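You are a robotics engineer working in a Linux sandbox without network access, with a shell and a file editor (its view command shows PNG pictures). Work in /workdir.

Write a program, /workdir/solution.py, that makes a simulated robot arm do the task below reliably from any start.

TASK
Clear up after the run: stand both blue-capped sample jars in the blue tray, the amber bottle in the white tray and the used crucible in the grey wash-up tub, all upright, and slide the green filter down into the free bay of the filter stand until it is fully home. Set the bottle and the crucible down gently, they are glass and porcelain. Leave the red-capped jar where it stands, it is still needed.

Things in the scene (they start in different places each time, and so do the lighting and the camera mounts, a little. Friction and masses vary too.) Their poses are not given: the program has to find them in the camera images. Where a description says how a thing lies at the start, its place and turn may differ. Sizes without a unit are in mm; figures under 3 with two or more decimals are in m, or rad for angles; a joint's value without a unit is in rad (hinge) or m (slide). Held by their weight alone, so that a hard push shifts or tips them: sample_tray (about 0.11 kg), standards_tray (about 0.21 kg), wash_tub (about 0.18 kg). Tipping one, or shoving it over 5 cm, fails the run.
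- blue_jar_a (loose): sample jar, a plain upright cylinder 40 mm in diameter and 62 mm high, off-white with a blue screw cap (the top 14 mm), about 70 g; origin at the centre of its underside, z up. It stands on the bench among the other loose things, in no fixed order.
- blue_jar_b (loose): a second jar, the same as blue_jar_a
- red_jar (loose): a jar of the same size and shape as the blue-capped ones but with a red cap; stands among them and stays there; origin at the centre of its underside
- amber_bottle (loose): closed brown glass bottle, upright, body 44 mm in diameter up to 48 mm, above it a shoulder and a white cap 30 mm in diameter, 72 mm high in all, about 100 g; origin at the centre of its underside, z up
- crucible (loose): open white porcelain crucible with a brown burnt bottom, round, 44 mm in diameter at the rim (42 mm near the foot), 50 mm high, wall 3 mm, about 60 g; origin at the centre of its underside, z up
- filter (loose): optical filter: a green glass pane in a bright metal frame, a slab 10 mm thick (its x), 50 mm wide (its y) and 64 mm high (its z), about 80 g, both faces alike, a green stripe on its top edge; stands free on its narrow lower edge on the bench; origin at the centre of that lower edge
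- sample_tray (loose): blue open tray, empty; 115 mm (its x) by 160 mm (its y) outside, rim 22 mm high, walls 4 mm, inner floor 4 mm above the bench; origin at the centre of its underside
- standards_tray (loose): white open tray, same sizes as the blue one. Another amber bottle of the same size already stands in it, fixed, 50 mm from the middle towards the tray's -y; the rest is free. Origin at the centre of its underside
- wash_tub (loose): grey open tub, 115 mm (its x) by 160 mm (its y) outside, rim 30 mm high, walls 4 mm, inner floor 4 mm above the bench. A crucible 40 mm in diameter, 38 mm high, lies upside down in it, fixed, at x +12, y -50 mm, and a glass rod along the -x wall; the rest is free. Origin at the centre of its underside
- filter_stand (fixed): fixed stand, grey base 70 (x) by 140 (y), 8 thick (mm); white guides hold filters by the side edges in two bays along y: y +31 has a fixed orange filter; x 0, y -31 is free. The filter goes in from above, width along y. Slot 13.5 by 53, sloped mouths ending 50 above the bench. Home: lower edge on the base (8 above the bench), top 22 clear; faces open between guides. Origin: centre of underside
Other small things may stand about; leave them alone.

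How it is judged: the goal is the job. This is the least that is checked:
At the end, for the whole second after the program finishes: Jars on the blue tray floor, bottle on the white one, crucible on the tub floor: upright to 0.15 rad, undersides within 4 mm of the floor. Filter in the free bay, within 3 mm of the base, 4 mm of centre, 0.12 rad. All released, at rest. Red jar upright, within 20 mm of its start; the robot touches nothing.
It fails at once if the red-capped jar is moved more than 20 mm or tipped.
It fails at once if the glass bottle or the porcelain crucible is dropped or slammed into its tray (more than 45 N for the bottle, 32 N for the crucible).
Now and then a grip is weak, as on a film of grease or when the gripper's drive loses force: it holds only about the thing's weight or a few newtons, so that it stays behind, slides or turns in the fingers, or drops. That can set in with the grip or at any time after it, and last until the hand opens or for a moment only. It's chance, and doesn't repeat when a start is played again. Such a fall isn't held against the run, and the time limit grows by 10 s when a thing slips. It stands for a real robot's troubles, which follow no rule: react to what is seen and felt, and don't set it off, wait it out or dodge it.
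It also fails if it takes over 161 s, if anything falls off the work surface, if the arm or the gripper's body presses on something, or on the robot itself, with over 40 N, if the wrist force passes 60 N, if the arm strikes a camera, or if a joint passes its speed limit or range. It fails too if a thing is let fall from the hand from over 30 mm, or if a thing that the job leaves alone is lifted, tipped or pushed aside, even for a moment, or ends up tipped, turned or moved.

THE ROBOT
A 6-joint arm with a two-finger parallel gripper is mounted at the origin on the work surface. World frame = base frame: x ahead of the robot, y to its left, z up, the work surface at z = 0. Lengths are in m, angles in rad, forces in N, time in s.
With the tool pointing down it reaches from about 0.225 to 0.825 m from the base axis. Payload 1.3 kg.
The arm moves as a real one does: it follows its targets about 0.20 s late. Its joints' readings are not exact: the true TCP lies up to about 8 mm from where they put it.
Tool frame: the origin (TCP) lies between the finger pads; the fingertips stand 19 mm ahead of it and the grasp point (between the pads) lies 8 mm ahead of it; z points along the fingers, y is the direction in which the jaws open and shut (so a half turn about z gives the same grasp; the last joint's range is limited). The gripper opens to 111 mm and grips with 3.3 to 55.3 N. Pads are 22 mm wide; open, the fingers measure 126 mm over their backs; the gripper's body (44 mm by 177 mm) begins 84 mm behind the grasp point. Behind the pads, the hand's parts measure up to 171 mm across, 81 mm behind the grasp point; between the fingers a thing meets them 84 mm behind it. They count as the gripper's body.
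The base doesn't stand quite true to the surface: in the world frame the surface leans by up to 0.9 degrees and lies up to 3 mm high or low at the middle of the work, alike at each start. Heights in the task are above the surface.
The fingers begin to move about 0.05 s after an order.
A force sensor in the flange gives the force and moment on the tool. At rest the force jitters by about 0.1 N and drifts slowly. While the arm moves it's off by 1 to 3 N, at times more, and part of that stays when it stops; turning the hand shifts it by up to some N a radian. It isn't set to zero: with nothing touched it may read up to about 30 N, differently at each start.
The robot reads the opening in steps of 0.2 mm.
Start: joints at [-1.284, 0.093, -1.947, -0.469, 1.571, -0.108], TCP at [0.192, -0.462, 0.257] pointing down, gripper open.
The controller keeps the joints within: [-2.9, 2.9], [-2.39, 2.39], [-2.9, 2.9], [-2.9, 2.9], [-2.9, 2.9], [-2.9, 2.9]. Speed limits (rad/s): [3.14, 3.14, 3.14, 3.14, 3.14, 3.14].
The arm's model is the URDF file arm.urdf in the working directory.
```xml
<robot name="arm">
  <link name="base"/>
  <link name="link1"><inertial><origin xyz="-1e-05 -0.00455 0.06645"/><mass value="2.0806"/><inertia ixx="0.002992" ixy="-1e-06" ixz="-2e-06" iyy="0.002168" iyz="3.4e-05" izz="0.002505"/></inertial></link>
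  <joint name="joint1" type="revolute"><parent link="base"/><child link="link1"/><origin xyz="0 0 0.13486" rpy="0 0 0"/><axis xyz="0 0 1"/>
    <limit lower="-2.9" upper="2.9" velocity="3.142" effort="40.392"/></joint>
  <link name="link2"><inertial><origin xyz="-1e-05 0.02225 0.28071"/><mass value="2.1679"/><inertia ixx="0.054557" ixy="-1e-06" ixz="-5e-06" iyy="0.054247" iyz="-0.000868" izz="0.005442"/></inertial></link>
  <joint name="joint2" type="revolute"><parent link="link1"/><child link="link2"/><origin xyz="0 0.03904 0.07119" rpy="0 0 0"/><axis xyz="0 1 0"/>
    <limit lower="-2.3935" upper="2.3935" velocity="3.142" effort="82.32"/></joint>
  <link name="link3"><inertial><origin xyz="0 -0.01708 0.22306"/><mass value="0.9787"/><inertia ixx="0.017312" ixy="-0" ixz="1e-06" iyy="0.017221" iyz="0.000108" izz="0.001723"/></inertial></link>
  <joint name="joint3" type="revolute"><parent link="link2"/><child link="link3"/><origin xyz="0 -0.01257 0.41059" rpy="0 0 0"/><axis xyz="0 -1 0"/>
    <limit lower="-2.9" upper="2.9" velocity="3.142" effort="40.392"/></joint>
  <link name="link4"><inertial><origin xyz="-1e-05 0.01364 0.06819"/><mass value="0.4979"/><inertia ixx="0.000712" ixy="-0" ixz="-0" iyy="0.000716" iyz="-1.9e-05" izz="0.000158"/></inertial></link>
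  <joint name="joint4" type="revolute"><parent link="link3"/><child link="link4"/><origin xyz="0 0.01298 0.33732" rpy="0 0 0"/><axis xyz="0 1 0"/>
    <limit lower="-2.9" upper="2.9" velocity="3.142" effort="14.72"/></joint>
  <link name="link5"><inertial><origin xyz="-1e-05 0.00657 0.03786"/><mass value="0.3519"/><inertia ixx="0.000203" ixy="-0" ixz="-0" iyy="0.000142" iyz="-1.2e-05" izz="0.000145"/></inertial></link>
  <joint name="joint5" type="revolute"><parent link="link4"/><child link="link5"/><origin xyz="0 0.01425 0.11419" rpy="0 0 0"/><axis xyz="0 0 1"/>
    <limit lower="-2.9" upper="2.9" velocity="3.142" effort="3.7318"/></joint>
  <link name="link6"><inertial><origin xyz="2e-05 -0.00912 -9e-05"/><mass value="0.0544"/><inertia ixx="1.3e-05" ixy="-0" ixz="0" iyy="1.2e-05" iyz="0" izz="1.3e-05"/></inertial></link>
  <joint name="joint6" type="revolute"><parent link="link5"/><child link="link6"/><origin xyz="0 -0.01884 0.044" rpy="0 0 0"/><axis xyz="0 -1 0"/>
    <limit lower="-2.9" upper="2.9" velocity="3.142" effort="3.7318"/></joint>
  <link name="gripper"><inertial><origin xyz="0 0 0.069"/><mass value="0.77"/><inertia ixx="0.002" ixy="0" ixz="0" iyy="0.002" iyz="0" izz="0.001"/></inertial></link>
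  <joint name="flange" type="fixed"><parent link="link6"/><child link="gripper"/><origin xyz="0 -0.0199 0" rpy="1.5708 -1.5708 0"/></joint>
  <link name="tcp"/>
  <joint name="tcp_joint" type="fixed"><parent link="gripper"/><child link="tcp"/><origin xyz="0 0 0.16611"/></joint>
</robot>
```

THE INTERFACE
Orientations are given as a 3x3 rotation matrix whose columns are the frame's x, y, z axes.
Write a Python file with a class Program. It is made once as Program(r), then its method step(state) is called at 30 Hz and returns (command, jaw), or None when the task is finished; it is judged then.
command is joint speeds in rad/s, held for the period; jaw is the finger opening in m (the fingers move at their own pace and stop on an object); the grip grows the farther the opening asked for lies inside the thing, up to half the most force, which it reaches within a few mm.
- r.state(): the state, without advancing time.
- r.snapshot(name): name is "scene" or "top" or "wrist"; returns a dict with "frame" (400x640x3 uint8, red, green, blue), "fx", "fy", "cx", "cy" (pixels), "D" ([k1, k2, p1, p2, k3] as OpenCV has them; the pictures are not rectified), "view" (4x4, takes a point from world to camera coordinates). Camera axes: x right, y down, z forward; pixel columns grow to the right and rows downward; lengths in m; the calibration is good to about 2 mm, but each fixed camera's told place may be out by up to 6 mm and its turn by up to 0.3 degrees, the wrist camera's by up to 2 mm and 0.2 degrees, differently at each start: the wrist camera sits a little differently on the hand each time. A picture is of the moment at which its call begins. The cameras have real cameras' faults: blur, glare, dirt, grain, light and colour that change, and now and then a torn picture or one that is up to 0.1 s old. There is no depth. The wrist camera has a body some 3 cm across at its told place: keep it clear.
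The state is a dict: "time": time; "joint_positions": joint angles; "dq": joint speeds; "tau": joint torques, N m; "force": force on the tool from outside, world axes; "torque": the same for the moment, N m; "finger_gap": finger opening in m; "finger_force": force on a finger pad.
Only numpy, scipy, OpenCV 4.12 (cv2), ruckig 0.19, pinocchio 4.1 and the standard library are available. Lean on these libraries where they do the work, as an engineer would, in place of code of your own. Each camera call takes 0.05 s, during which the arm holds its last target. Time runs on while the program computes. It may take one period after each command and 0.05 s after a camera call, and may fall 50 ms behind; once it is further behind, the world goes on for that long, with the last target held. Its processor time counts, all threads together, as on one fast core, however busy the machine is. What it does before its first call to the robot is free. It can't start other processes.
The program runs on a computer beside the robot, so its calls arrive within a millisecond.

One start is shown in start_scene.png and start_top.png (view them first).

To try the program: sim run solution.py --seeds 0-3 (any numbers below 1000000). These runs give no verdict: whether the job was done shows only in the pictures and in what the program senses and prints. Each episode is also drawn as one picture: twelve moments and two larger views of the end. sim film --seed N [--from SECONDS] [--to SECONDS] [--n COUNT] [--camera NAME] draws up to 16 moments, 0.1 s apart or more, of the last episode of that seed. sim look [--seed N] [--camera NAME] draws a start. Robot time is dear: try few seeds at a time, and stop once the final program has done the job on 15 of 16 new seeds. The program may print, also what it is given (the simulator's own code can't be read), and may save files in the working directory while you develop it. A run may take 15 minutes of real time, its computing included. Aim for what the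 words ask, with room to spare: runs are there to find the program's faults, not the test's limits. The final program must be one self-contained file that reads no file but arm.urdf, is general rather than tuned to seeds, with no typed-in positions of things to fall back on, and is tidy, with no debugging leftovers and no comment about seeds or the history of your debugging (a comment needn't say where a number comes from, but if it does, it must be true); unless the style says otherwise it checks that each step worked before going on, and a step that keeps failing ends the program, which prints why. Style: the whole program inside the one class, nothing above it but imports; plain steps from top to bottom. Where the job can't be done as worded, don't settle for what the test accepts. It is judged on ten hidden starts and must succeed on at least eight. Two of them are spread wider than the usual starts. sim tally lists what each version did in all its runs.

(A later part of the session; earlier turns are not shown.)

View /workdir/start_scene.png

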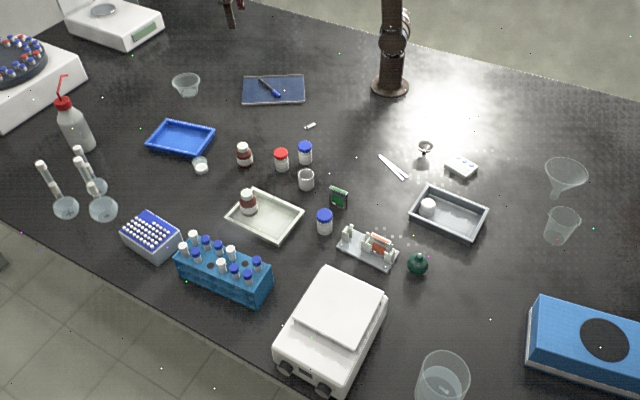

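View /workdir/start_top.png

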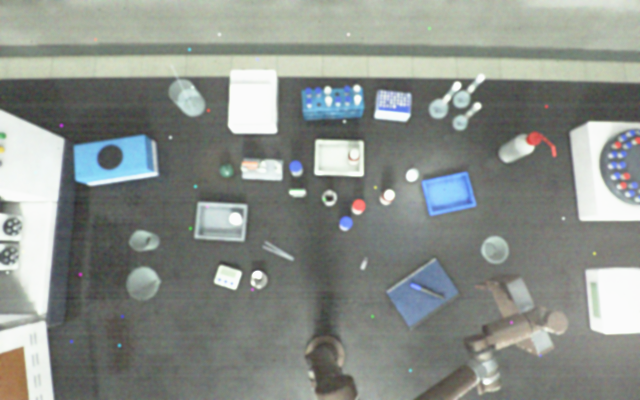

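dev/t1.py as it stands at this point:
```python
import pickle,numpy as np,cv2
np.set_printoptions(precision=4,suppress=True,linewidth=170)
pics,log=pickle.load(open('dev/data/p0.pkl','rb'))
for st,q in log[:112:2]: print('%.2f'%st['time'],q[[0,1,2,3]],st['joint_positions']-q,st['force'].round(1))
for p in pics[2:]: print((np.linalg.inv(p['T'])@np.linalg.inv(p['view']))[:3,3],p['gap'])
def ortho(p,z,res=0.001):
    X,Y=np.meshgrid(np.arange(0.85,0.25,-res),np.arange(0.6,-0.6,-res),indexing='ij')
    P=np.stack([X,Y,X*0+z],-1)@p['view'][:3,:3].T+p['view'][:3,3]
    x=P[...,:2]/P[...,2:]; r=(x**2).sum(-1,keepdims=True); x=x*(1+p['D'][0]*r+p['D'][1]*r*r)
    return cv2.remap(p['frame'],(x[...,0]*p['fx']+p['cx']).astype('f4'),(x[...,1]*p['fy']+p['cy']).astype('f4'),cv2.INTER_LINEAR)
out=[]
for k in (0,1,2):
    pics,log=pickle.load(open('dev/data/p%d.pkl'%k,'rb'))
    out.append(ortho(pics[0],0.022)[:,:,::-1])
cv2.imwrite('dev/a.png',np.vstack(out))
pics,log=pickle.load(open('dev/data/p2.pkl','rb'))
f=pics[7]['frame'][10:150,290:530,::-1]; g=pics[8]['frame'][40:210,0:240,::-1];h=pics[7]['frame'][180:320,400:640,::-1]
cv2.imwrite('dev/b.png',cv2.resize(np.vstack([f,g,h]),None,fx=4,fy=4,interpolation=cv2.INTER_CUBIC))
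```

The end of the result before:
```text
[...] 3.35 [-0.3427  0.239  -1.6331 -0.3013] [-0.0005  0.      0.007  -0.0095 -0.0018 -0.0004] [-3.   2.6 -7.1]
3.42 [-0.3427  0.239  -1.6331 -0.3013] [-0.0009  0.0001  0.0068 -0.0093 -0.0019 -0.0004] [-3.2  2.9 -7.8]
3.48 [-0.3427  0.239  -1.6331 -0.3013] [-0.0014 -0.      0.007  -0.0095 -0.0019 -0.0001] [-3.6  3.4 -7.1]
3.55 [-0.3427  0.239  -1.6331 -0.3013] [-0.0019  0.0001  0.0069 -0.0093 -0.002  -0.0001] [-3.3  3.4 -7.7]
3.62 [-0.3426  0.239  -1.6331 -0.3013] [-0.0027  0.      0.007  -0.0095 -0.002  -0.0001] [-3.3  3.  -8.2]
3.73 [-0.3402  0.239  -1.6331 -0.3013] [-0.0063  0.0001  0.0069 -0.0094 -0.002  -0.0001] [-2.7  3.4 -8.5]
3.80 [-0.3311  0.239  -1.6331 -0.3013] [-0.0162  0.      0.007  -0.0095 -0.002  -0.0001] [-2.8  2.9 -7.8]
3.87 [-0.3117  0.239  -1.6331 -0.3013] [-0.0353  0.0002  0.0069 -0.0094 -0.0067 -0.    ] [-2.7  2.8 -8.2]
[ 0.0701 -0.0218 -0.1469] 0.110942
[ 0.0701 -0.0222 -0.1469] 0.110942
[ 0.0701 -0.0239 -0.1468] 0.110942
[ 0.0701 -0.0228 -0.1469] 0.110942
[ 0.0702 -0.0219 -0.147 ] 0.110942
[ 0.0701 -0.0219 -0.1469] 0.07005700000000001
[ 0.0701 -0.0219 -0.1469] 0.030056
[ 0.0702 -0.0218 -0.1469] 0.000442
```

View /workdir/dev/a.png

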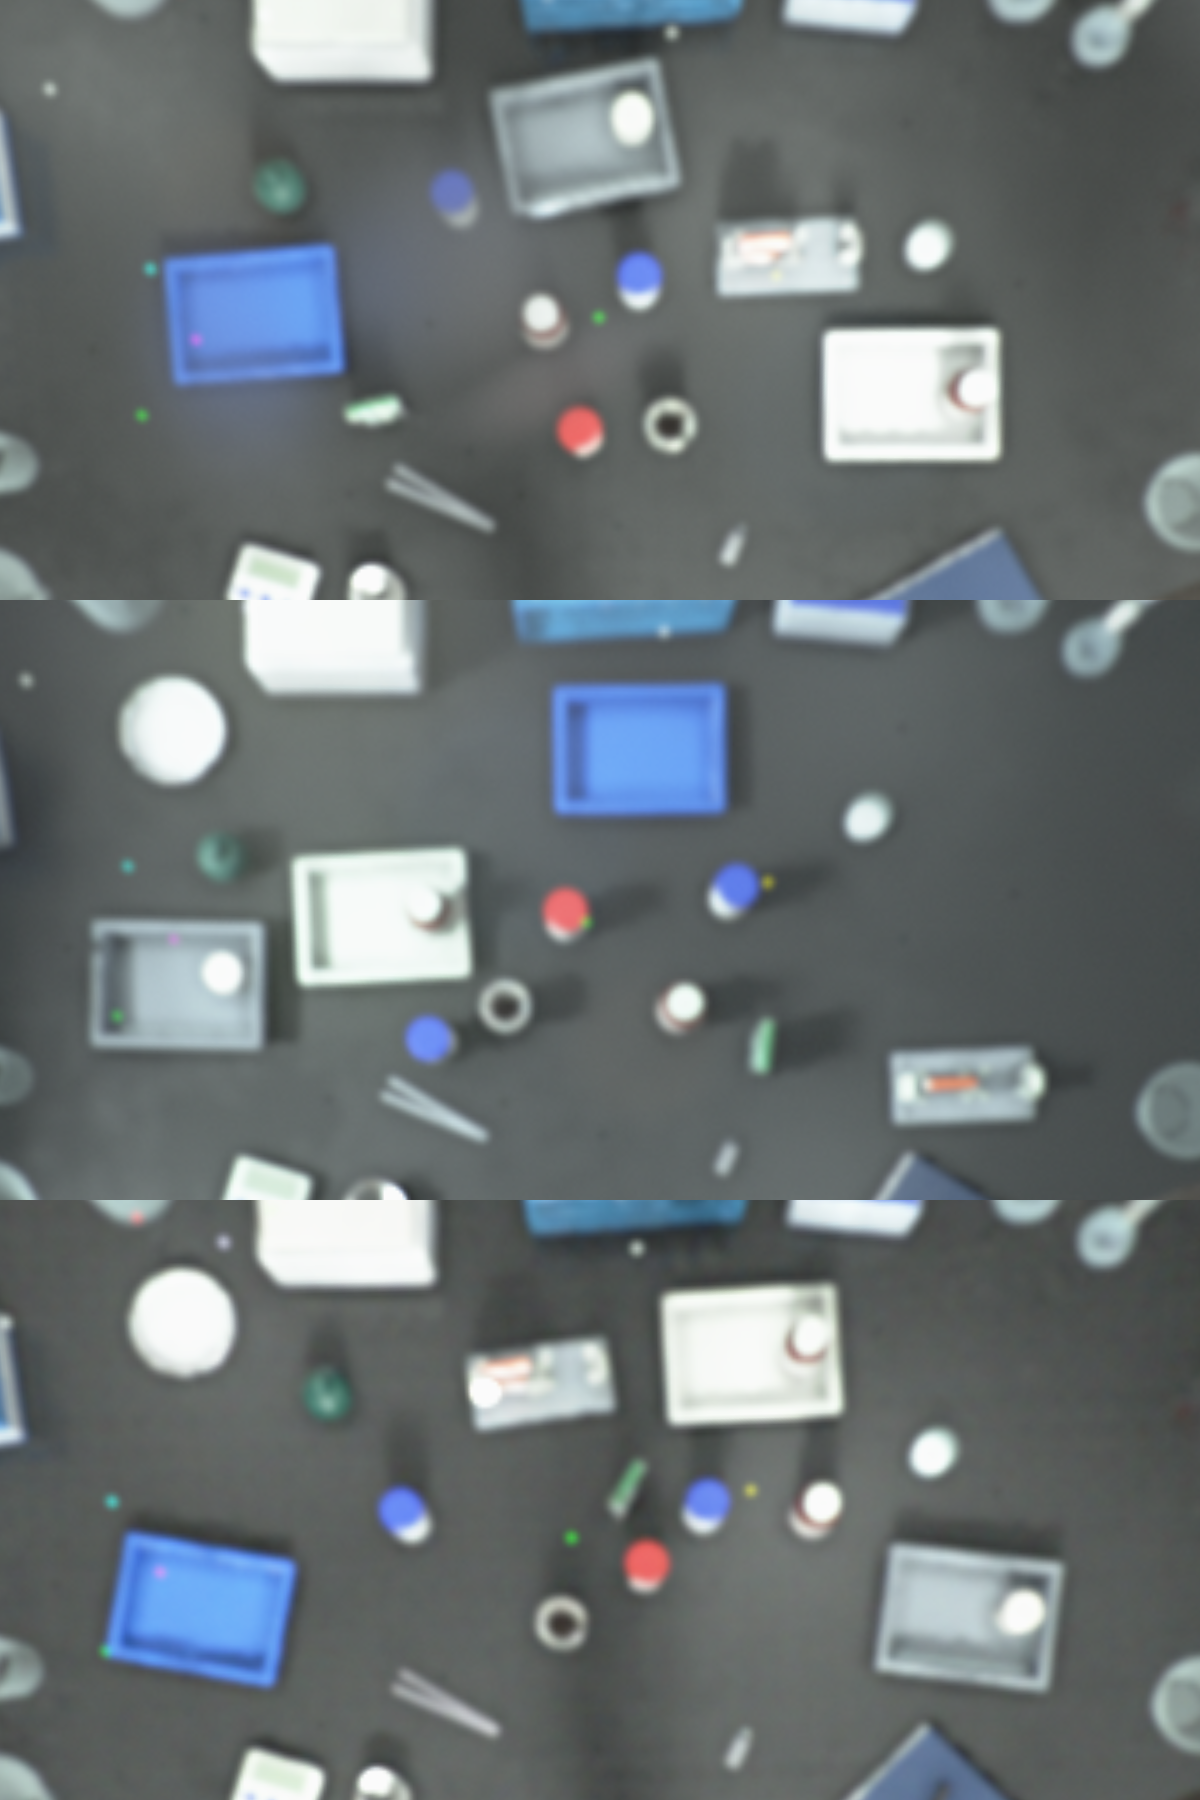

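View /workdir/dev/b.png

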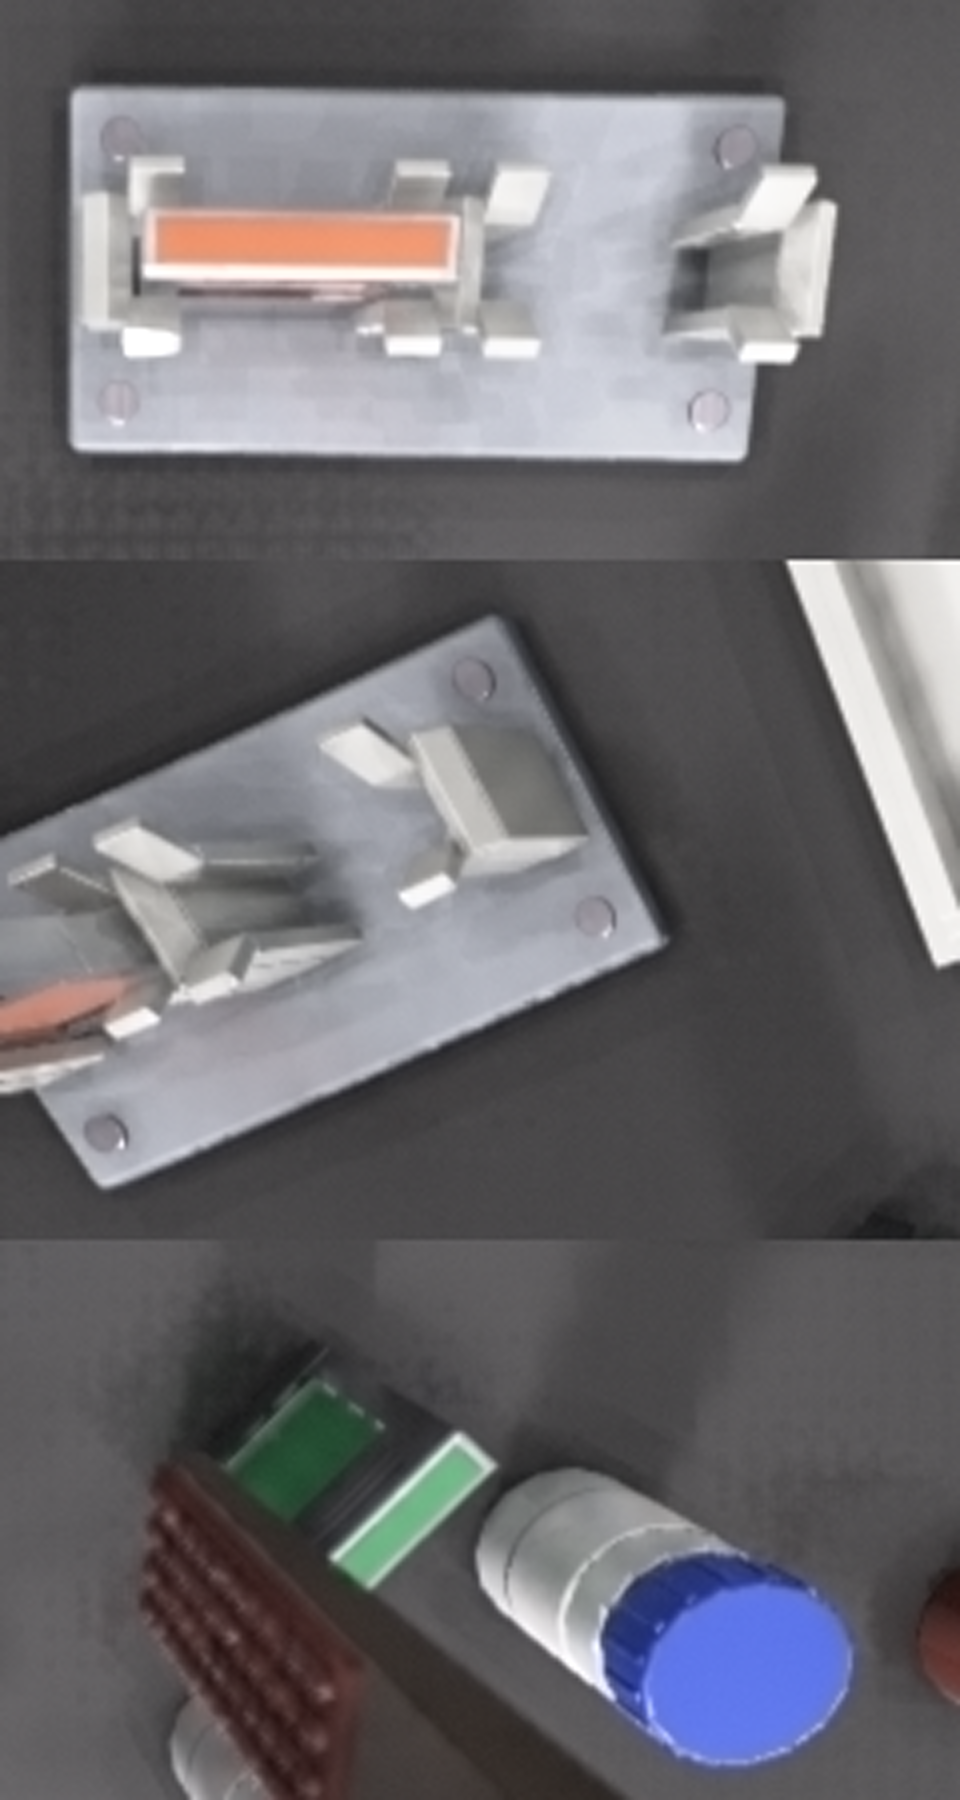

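```bash
cd /workdir; cat > dev/t1.py <<'E'
import pickle,numpy as np,cv2
np.set_printoptions(precision=4,suppress=True,linewidth=170)
for k in range(4):
  pics,log=pickle.load(open('dev/data/p%d.pkl'%k,'rb'))
  print([(np.linalg.inv(p['T'])@np.linalg.inv(p['view']))[1,3].round(4) for p in pics[2:]])
print([p['q'][0] for p in pics[2:]])
for st,q in log[130:330:2]: print('%.2f'%st['time'],q[0].round(4),(st['joint_positions']-q)[0].round(4),st['dq'][0].round(4),st['tau'][0].round(2))
E
python dev/t1.py
```

```text
[np.float64(-0.0218), np.float64(-0.0222), np.float64(-0.0239), np.float64(-0.0228), np.float64(-0.0219), np.float64(-0.0219), np.float64(-0.0219), np.float64(-0.0218)]
[np.float64(-0.0218), np.float64(-0.0222), np.float64(-0.0228), np.float64(-0.0228), np.float64(-0.0219), np.float64(-0.0219), np.float64(-0.0219), np.float64(-0.0218)]
[np.float64(-0.0218), np.float64(-0.0222), np.float64(-0.0228), np.float64(-0.0228), np.float64(-0.0219), np.float64(-0.0219), np.float64(-0.0219), np.float64(-0.0218)]
[np.float64(-0.0218), np.float64(-0.0222), np.float64(-0.0228), np.float64(-0.0228), np.float64(-0.0219), np.float64(-0.022), np.float64(-0.0219), np.float64(-0.0218)]
[np.float64(-0.7925578588000456), np.float64(-0.34581131739959786), np.float64(0.10111945698398478), np.float64(0.5509883925958765), np.float64(0.45801937862703623), np.float64(0.05850872180707372), np.float64(-0.34149482218221877), np.float64(-0.7409609994913279)]
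4.53 0.1016 -0.0926 0.7419 1.61
4.60 0.1066 -0.0547 0.476 -1.44
4.67 0.1073 -0.031 0.3321 1.77
4.73 0.1073 -0.0116 0.2168 0.26
4.80 0.1073 -0.0026 0.0657 1.19
4.87 0.1073 0.0006 0.0339 1.58
4.93 0.1073 0.0016 -0.0002 1.65
5.00 0.1073 0.0014 -0.0045 1.13
5.07 0.1073 0.001 -0.0095 0.77
5.13 0.1073 0.0002 -0.0137 0.59
5.20 0.1073 -0.0009 -0.0179 0.62
5.27 0.1073 -0.0022 -0.0213 0.9
5.33 0.1073 -0.0038 -0.0258 1.43
5.45 0.108 -0.0078 -0.014 2.64
5.52 0.1132 -0.0117 0.0103 2.08
5.58 0.1272 -0.0236 0.0443 1.85
5.65 0.1522 -0.045 0.0757 2.5
5.72 0.1883 -0.0739 0.1681 3.45
5.78 0.2352 -0.1057 0.2895 3.38
5.85 0.2898 -0.1367 0.4237 3.58
5.92 0.3477 -0.1616 0.565 3.62
5.98 0.4043 -0.1762 0.6922 3.26
6.05 0.4554 -0.1781 0.776 2.68
6.12 0.4967 -0.1664 0.8059 1.96
6.18 0.527 -0.1435 0.7834 1.65
6.25 0.5461 -0.1114 0.7542 1.61
6.32 0.5549 -0.0715 0.6584 -0.73
6.38 0.5572 -0.0414 0.3422 0.64
6.45 0.5573 -0.0197 0.3016 1.08
6.52 0.5573 -0.005 0.1412 0.02
6.58 0.5573 -0.0003 0.0448 1.61
6.65 0.5573 0.0017 0.0103 1.51
6.72 0.5573 0.0018 -0.0029 1.35
6.78 0.5573 0.0013 -0.0073 0.79
6.85 0.5573 0.0006 -0.0127 0.5
6.92 0.5573 -0.0003 -0.0167 0.43
6.98 0.5573 -0.0015 -0.0196 0.6
7.05 0.5573 -0.003 -0.0259 0.99
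7.12 0.5572 -0.0047 -0.0289 1.68
7.23 0.5548 -0.0039 0.0292 2.17
7.30 0.5479 0.0044 0.0329 1.73
7.37 0.5396 0.0142 0.0121 0.99
7.43 0.5313 0.0229 -0.0028 -1.8
7.50 0.523 0.0301 -0.0273 -1.82
7.57 0.5147 0.0358 -0.0502 -1.83
7.63 0.5064 0.0397 -0.0999 -2.61
7.70 0.4982 0.0396 -0.1419 -1.57
7.77 0.4899 0.0382 -0.1483 -1.56
7.83 0.4816 0.0365 -0.1528 -1.59
7.90 0.4733 0.0344 -0.1577 -1.59
7.97 0.4651 0.0319 -0.1631 -1.59
8.03 0.4589 0.0286 -0.1051 -1.2
8.10 0.4573 0.0221 -0.1154 -1.32
8.17 0.4573 0.0151 -0.1018 -1.41
8.23 0.4573 0.0094 -0.0663 -1.23
8.30 0.4573 0.0057 -0.0286 -1.28
8.37 0.4573 0.004 -0.0229 -1.53
8.43 0.4573 0.0026 -0.016 -1.4
8.50 0.4573 0.002 -0.0071 -1.52
8.57 0.4573 0.0015 -0.0071 -1.49
8.63 0.4573 0.0012 -0.0034 -1.5
8.70 0.4573 0.001 -0.0028 -1.54
8.77 0.4573 0.0009 -0.0015 -1.5
8.83 0.4572 0.0009 -0.0006 -1.52
8.95 0.4548 0.0032 -0.0008 -1.51
9.02 0.4457 0.0122 -0.0031 -1.64
9.08 0.4263 0.0307 -0.0251 -1.81
9.15 0.3957 0.0587 -0.054 -1.85
9.22 0.3542 0.0957 -0.0833 -1.96
9.28 0.3044 0.1306 -0.3606 -5.89
9.35 0.2507 0.1527 -0.4931 -1.98
9.42 0.1975 0.169 -0.6237 -2.95
9.48 0.1494 0.173 -0.7273 -2.47
9.55 0.1104 0.1629 -0.7428 -1.77
9.62 0.0826 0.1409 -0.7515 -1.62
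9.68 0.0658 0.1074 -0.7603 -1.6
9.75 0.0588 0.0693 -0.5227 1.96
9.82 0.0573 0.0442 -0.3589 -1.65
9.88 0.0573 0.0225 -0.2704 -0.06
9.95 0.0573 0.0106 -0.1093 -0.68
10.02 0.0573 0.0055 -0.0658 -1.33
10.08 0.0573 0.0027 -0.0194 -1.14
10.15 0.0573 0.0021 -0.0042 -1.56
10.22 0.0573 0.0018 -0.0027 -1.45
10.28 0.0573 0.0018 0.0014 -1.55
10.35 0.0573 0.0018 -0.0022 -1.54
10.42 0.0573 0.0017 -0.0016 -1.54
10.48 0.0573 0.0015 -0.0025 -1.55
10.55 0.0572 0.0014 -0.0023 -1.52
10.67 0.0548 0.0036 -0.0021 -1.53
10.73 0.0457 0.0124 -0.0048 -1.6
10.80 0.0263 0.0309 -0.027 -1.83
10.87 -0.0043 0.0587 -0.0551 -1.85
10.93 -0.0458 0.0957 -0.0818 -1.91
11.00 -0.0956 0.1307 -0.3752 -5.97
11.07 -0.1493 0.1529 -0.4979 -2.16
11.13 -0.2025 0.1689 -0.6254 -2.84
11.20 -0.2506 0.1731 -0.7259 -2.75
11.27 -0.2896 0.1629 -0.7405 -1.79
11.33 -0.3174 0.141 -0.7507 -1.64
```

```bash
cd /workdir; cat > dev/see.py <<'E'
import cv2, numpy as np
from scipy.optimize import least_squares
from scipy.spatial.transform import Rotation
class See:
    CHANNELS = {"light": (1/3, 1/3, 1/3), "blue": (-1, 0, 1), "red": (1, -1, 0), "orange": (1, 0, -1), "green": (-0.5, 1, -0.5)}
    MODELS = {
        "blue tray": [("blue", (0, 0, 22), (115, 160))],
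        "white tray": [("light", (0, 0, 22), (115, 160)), ("light", (0, -50, 76), (30,)), ("red", (0, -50, 54), (44,))],
        "tub": [("light", (0, 0, 30), (115, 160)), ("light", (12, -50, 42), (38,))],
        "stand": [("light", (0, 0, 8), (70, 140)), ("orange", (0, 31, 72), (7, 47))],
        "blue jar": [("blue", (0, 0, 62), (40,))],
        "red jar": [("red", (0, 0, 62), (40,))],
        "bottle": [("light", (0, 0, 72), (30,)), ("red", (0, 0, 50), (44,))],
        "crucible": [("light", (0, 0, 50), (44,)), ("dark", (0, 0, 50), (38,))],
        "filter": [("green", (0, 0, 64), (7, 47)), ("light", (0, 0, 64), (10, 50))],
    }
    CHANNELS["dark"]=(-1/3,)*3
    CELL=0.002; CORNER=np.array([0.16,-0.70]); GRID=(360,700)
    def view(s, shot, tool=None, gap=0):
        K=np.array([[shot["fx"],0,shot["cx"]],[0,shot["fy"],shot["cy"]],[0,0,1]])
        frame=shot["frame"]
        img=cv2.undistort(frame,K,shot["D"]).astype(np.float32)
        mask=cv2.undistort(np.full(frame.shape[:2],255,np.uint8),K,shot["D"])
        grey=np.median(frame[::4,::4].reshape(-1,3),axis=0)
        img*= (grey.mean()/grey).astype(np.float32)
        v={"image":img,"P":K@shot["view"][:3],"mask":mask,"eye":np.linalg.inv(shot["view"])[:3,3]}
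        if tool is not None:
            mask[350:]=0
            for side in(-1,1):
                for part in ([(0.011,0.019,0.008),(0.016,-0.066,0.030)],[(0.021,-0.060,0.060),(0.021,-0.076,0.060)]):
                    c=np.array([(x*w,side*(gap/2+y*t),z) for w,z,t in part for x in(-1,1) for y in(0,1)])
                    uv=s.project(v,c@tool[:3,:3].T+tool[:3,3])
                    cv2.fillConvexPoly(mask,cv2.convexHull(uv.astype(np.int32)),0)
        v["mask"]=cv2.erode((mask==255).astype(np.uint8),np.ones((7,7)),borderValue=0)
        return v
    def project(s,v,p):
        h=p@v["P"][:,:3].T+v["P"][:,3]
        return h[...,:2]/h[...,2:]
    def channel(s,v,name):
        if name not in v: v[name]=v["image"]@np.float32(s.CHANNELS[name])
        return v[name]
    def field(s,views,ch,z):
        tot=np.zeros((2,*s.GRID),np.float32); n=np.zeros(s.GRID,np.float32)
        G=np.array([[0,s.CELL,s.CORNER[0]],[s.CELL,0,s.CORNER[1]],[0,0,z],[0,0,1]])
        for v in views:
            im,m=(cv2.warpPerspective(a,v["P"]@G,s.GRID[::-1],flags=cv2.INTER_LINEAR|cv2.WARP_INVERSE_MAP) for a in(s.channel(v,ch),v["mask"]))
            im=cv2.GaussianBlur(im,(0,0),1.0)
            gx,gy=cv2.Sobel(im,-1,0,1,scale=1/8),cv2.Sobel(im,-1,1,0,scale=1/8)
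            w=m/np.sqrt(gx*gx+gy*gy+64)
            tot[0]+=gx*w;tot[1]+=gy*w;n+=m
        return tot/np.maximum(n,1.5)
    def outline(s,part,count=48):
        _,c,size=part
        if len(size)==1:
            a=np.linspace(0,2*np.pi,count,endpoint=False); n=np.c_[np.cos(a),np.sin(a),0*a]; p=n*size[0]/2
        else:
            p,n=[],[]
            for ax in(0,1):
                k=max(3,round(count*size[1-ax]/sum(size)/2))
                for side in(-1,1):
                    for t in np.linspace(-.42,.42,k):
                        q=np.zeros(3);m=np.zeros(3);q[ax]=side*size[ax]/2;q[1-ax]=t*size[1-ax];m[ax]=side
                        p.append(q);n.append(m)
        return (np.array(p)+c)/1000,np.array(n)
    def pose(s,x,y,z,yaw):
        T=np.eye(4);T[:3,:3]=Rotation.from_euler("z",yaw).as_matrix();T[:3,3]=x,y,z;return T
    def search(s,views,kind,count=6):
        parts=s.MODELS[kind]
        fields=[s.field(views,p[0],p[1][2]/1000) for p in parts]
        size=parts[0][2]
        div=cv2.Sobel(fields[0][0],-1,0,1,scale=1/8)+cv2.Sobel(fields[0][1],-1,1,0,scale=1/8)
        yaws=[0.] if len(size)==1 else np.arange(0,np.pi,min(0.15,9/max(size)))
        h=int(np.linalg.norm(size)/2000/s.CELL)+2
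        X,Y=np.mgrid[-h:h+1,-h:h+1]*s.CELL*1000
        best=np.full(s.GRID,-9,np.float32); turn=np.zeros(s.GRID)
        for yaw in yaws:
            if len(size)==1: d=size[0]/2-np.hypot(X,Y)
            else: d=np.minimum(size[0]/2-abs(X*np.cos(yaw)+Y*np.sin(yaw)),size[1]/2-abs(Y*np.cos(yaw)-X*np.sin(yaw)))
            sc=cv2.filter2D(div,-1,-np.clip(d/2+.5,0,1).astype(np.float32))
            turn[sc>best]=yaw; best=np.maximum(best,sc)
        out=[];ol=[s.outline(p) for p in parts]
        for _ in range(count):
            i,j=np.unravel_index(best.argmax(),best.shape)
            cv2.circle(best,(int(j),int(i)),12,-9,-1)
            for flip in ([0] if len(size)==1 else [0,np.pi]):
                T=s.pose(*(s.CORNER+s.CELL*np.array([i,j])),0,turn[i,j]+flip); sc=[]
                for f,(p,n) in zip(fields,ol):
                    ij=np.clip(np.round(((p@T[:3,:3].T+T[:3,3])[:,:2]-s.CORNER)/s.CELL).astype(int),0,np.array(s.GRID)-1)
                    sc.append(-np.mean(np.sum(f[:,ij[:,0],ij[:,1]].T*(n@T[:3,:3].T)[:,:2],1)))
                out.append((np.mean(sc),T,sc))
        return sorted(out,key=lambda o:-o[0])
E
cat > dev/t2.py <<'E'
import pickle,time,sys
sys.path.insert(0,'dev')
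from see import *
cv2.setNumThreads(1)
s=See()
for k in range(4):
    pics,log=pickle.load(open('dev/data/p%d.pkl'%k,'rb'))
    views=[s.view(pics[0])]+[s.view(p,p['T'],p['gap']) for p in pics[2:6]]
    t=time.time()
    for kind in s.MODELS:
        o=s.search(views,kind)
        print(k,kind,' | '.join('%.2f (%.3f %.3f %.2f) %s'%(a,T[0,3],T[1,3],np.arctan2(T[1,0],T[0,0]),np.round(sc,2)) for a,T,sc in o[:3]))
    print(time.time()-t)
vs=[s.view(p,p['T'],p['gap']) for p in pics[6:10]]
ims=[(v['image']*(0.5+0.5*v['mask'][...,None])+np.array([0,0,60])*(1-v['mask'][...,None]))[:,:,::-1] for v in vs]
cv2.imwrite('dev/a.png',np.vstack([np.hstack(ims[:2]),np.hstack(ims[2:])]))
E
python dev/t2.py
```

View /workdir/dev/a.png

```text
0 blue tray 0.70 (0.532 0.344 0.06) [0.7] | 0.70 (0.532 0.344 -3.09) [0.7] | 0.42 (0.518 0.374 -1.51) [0.42]
0 white tray 0.25 (0.720 0.028 0.17) [ 0.43  0.32 -0.  ] | 0.21 (0.448 -0.324 0.00) [ 0.41  0.25 -0.02] | 0.18 (0.830 0.258 -3.09) [0.42 0.08 0.02]
0 tub 0.25 (0.440 -0.342 -1.57) [0.4  0.11] | 0.25 (0.828 0.258 0.00) [0.44 0.07] | 0.25 (0.450 -0.318 3.09) [0.41 0.1 ]
0 stand 0.67 (0.598 -0.194 0.06) [0.88 0.46] | 0.44 (0.598 -0.168 0.06) [0.57 0.31] | 0.43 (0.598 -0.194 -3.08) [ 0.88 -0.01]
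0 blue jar 0.89 (0.568 -0.040 0.00) [0.89] | 0.87 (0.646 0.144 0.00) [0.87] | 0.41 (0.846 -0.278 0.00) [0.41]
0 red jar 0.70 (0.422 0.020 0.00) [0.7] | 0.27 (0.878 -0.012 0.00) [0.27] | 0.22 (0.612 0.318 0.00) [0.22]
0 bottle 0.61 (0.528 0.054 0.00) [0.92 0.3 ] | 0.54 (0.456 -0.366 0.00) [0.67 0.42] | 0.31 (0.274 0.220 0.00) [0.59 0.02]
0 crucible 0.44 (0.424 -0.072 0.00) [0.74 0.14] | 0.03 (0.878 -0.496 0.00) [ 0.38 -0.32] | 0.02 (0.520 0.056 0.00) [ 0.61 -0.57]
0 filter 0.54 (0.440 0.220 -2.84) [0.52 0.55] | 0.54 (0.440 0.220 0.30) [0.52 0.55] | 0.30 (0.432 0.244 -2.84) [0.22 0.37]
2.3296632766723633
1 blue tray 0.45 (0.706 -0.044 0.00) [0.45] | 0.45 (0.706 -0.044 3.14) [0.45] | 0.37 (0.706 -0.070 0.00) [0.37]
1 white tray 0.26 (0.538 0.222 0.06) [0.46 0.28 0.03] | 0.20 (0.826 0.274 -3.03) [0.36 0.18 0.06] | 0.19 (0.528 0.186 1.63) [ 0.42  0.16 -0.01]
1 tub 0.27 (0.546 0.220 -3.09) [0.49 0.05] | 0.26 (0.526 0.242 -1.51) [0.39 0.13] | 0.25 (0.458 0.392 1.57) [0.42 0.09]
1 stand 0.58 (0.372 -0.374 0.06) [0.68 0.48] | 0.33 (0.372 -0.374 -3.08) [ 0.68 -0.02] | 0.27 (0.464 0.404 3.09) [0.51 0.03]
1 blue jar 0.80 (0.564 -0.138 0.00) [0.8] | 0.79 (0.416 0.164 0.00) [0.79] | 0.43 (0.834 -0.272 0.00) [0.43]
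1 red jar 0.80 (0.540 0.028 0.00) [0.8] | 0.34 (0.374 -0.348 0.00) [0.34] | 0.26 (0.354 -0.334 0.00) [0.26]
1 bottle 0.44 (0.450 -0.088 0.00) [0.77 0.11] | 0.31 (0.548 0.164 0.00) [0.52 0.1 ] | 0.31 (0.844 -0.530 0.00) [0.59 0.03]
1 crucible 0.28 (0.452 0.088 0.00) [0.54 0.03] | 0.06 (0.532 0.034 0.00) [ 0.47 -0.35] | 0.01 (0.410 0.164 0.00) [ 0.48 -0.46]
1 filter 0.28 (0.408 -0.168 -1.79) [0.3  0.26] | 0.28 (0.408 -0.168 1.35) [0.3  0.26] | 0.18 (0.386 -0.158 1.05) [0.17 0.18]
2.354973316192627
2 blue tray 0.58 (0.446 0.408 2.98) [0.58] | 0.58 (0.446 0.408 -0.16) [0.58] | 0.41 (0.434 0.436 1.41) [0.41]
2 white tray 0.25 (0.684 -0.124 1.63) [ 0.49  0.27 -0.02] | 0.22 (0.688 -0.180 1.63) [ 0.44  0.24 -0.02] | 0.21 (0.712 -0.158 -3.09) [ 0.54  0.08 -0.  ]
2 tub 0.29 (0.684 -0.180 1.63) [0.45 0.14] | 0.28 (0.414 -0.394 -1.68) [0.44 0.12] | 0.27 (0.420 -0.336 -1.68) [0.45 0.1 ]
2 stand 0.82 (0.678 0.064 0.13) [0.83 0.8 ] | 0.42 (0.678 0.064 -3.01) [0.83 0.  ] | 0.41 (0.682 0.040 0.13) [0.5  0.33]
2 blue jar 0.93 (0.544 -0.104 0.00) [0.93] | 0.92 (0.538 0.196 0.00) [0.92] | 0.43 (0.844 -0.280 0.00) [0.43]
2 red jar 0.93 (0.486 -0.044 0.00) [0.93] | 0.30 (0.878 -0.016 0.00) [0.3] | 0.29 (0.666 0.088 0.00) [0.29]
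2 bottle 0.61 (0.540 -0.214 0.00) [0.93 0.3 ] | 0.54 (0.702 -0.200 0.00) [0.69 0.4 ] | 0.32 (0.856 -0.550 0.00) [0.6  0.03]
2 crucible 0.07 (0.800 -0.492 0.00) [ 0.5  -0.35] | 0.03 (0.878 -0.502 0.00) [ 0.38 -0.31] | -0.01 (0.436 -0.416 0.00) [ 0.6  -0.62]
2 filter 0.67 (0.560 -0.024 1.05) [0.61 0.73] | 0.67 (0.560 -0.024 -2.09) [0.61 0.73] | 0.31 (0.580 -0.038 -2.24) [0.28 0.35]
2.3064634799957275
3 blue tray 0.46 (0.652 -0.006 2.98) [0.46] | 0.46 (0.652 -0.006 -0.16) [0.46] | 0.42 (0.682 0.010 1.46) [0.42]
3 white tray 0.22 (0.658 0.236 1.63) [ 0.49  0.19 -0.  ] | 0.20 (0.662 0.180 1.63) [ 0.43  0.18 -0.01] | 0.19 (0.658 0.236 -1.51) [0.49 0.08 0.  ]
3 tub 0.31 (0.654 0.236 -1.51) [0.49 0.14] | 0.27 (0.674 0.196 -3.09) [0.42 0.13] | 0.27 (0.658 0.178 -1.51) [0.38 0.16]
3 stand 0.83 (0.530 0.356 0.13) [0.82 0.84] | 0.50 (0.526 0.380 0.13) [0.56 0.44] | 0.44 (0.534 0.332 0.13) [0.53 0.36]
3 blue jar 0.94 (0.422 0.266 0.00) [0.94] | 0.92 (0.498 0.024 0.00) [0.92] | 0.43 (0.848 -0.282 0.00) [0.43]
3 red jar 0.92 (0.584 -0.196 0.00) [0.92] | 0.27 (0.878 -0.014 0.00) [0.27] | 0.25 (0.524 0.386 0.00) [0.25]
3 bottle 0.61 (0.512 -0.138 0.00) [0.95 0.27] | 0.46 (0.678 0.158 0.00) [0.66 0.26] | 0.31 (0.466 -0.418 0.00) [0.57 0.06]
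3 crucible 0.55 (0.428 -0.060 0.00) [0.86 0.25] | 0.17 (0.498 0.024 0.00) [ 0.66 -0.32] | 0.01 (0.508 -0.132 0.00) [ 0.6  -0.59]
3 filter 0.60 (0.424 0.100 0.15) [0.48 0.71] | 0.60 (0.424 0.100 -2.99) [0.48 0.71] | 0.31 (0.430 0.076 -2.84) [0.26 0.37]
2.3032495975494385
[ WARN:0@9.857] global loadsave.cpp:1063 imwrite_ Unsupported depth image for selected encoder is fallbacked to CV_8U.
```

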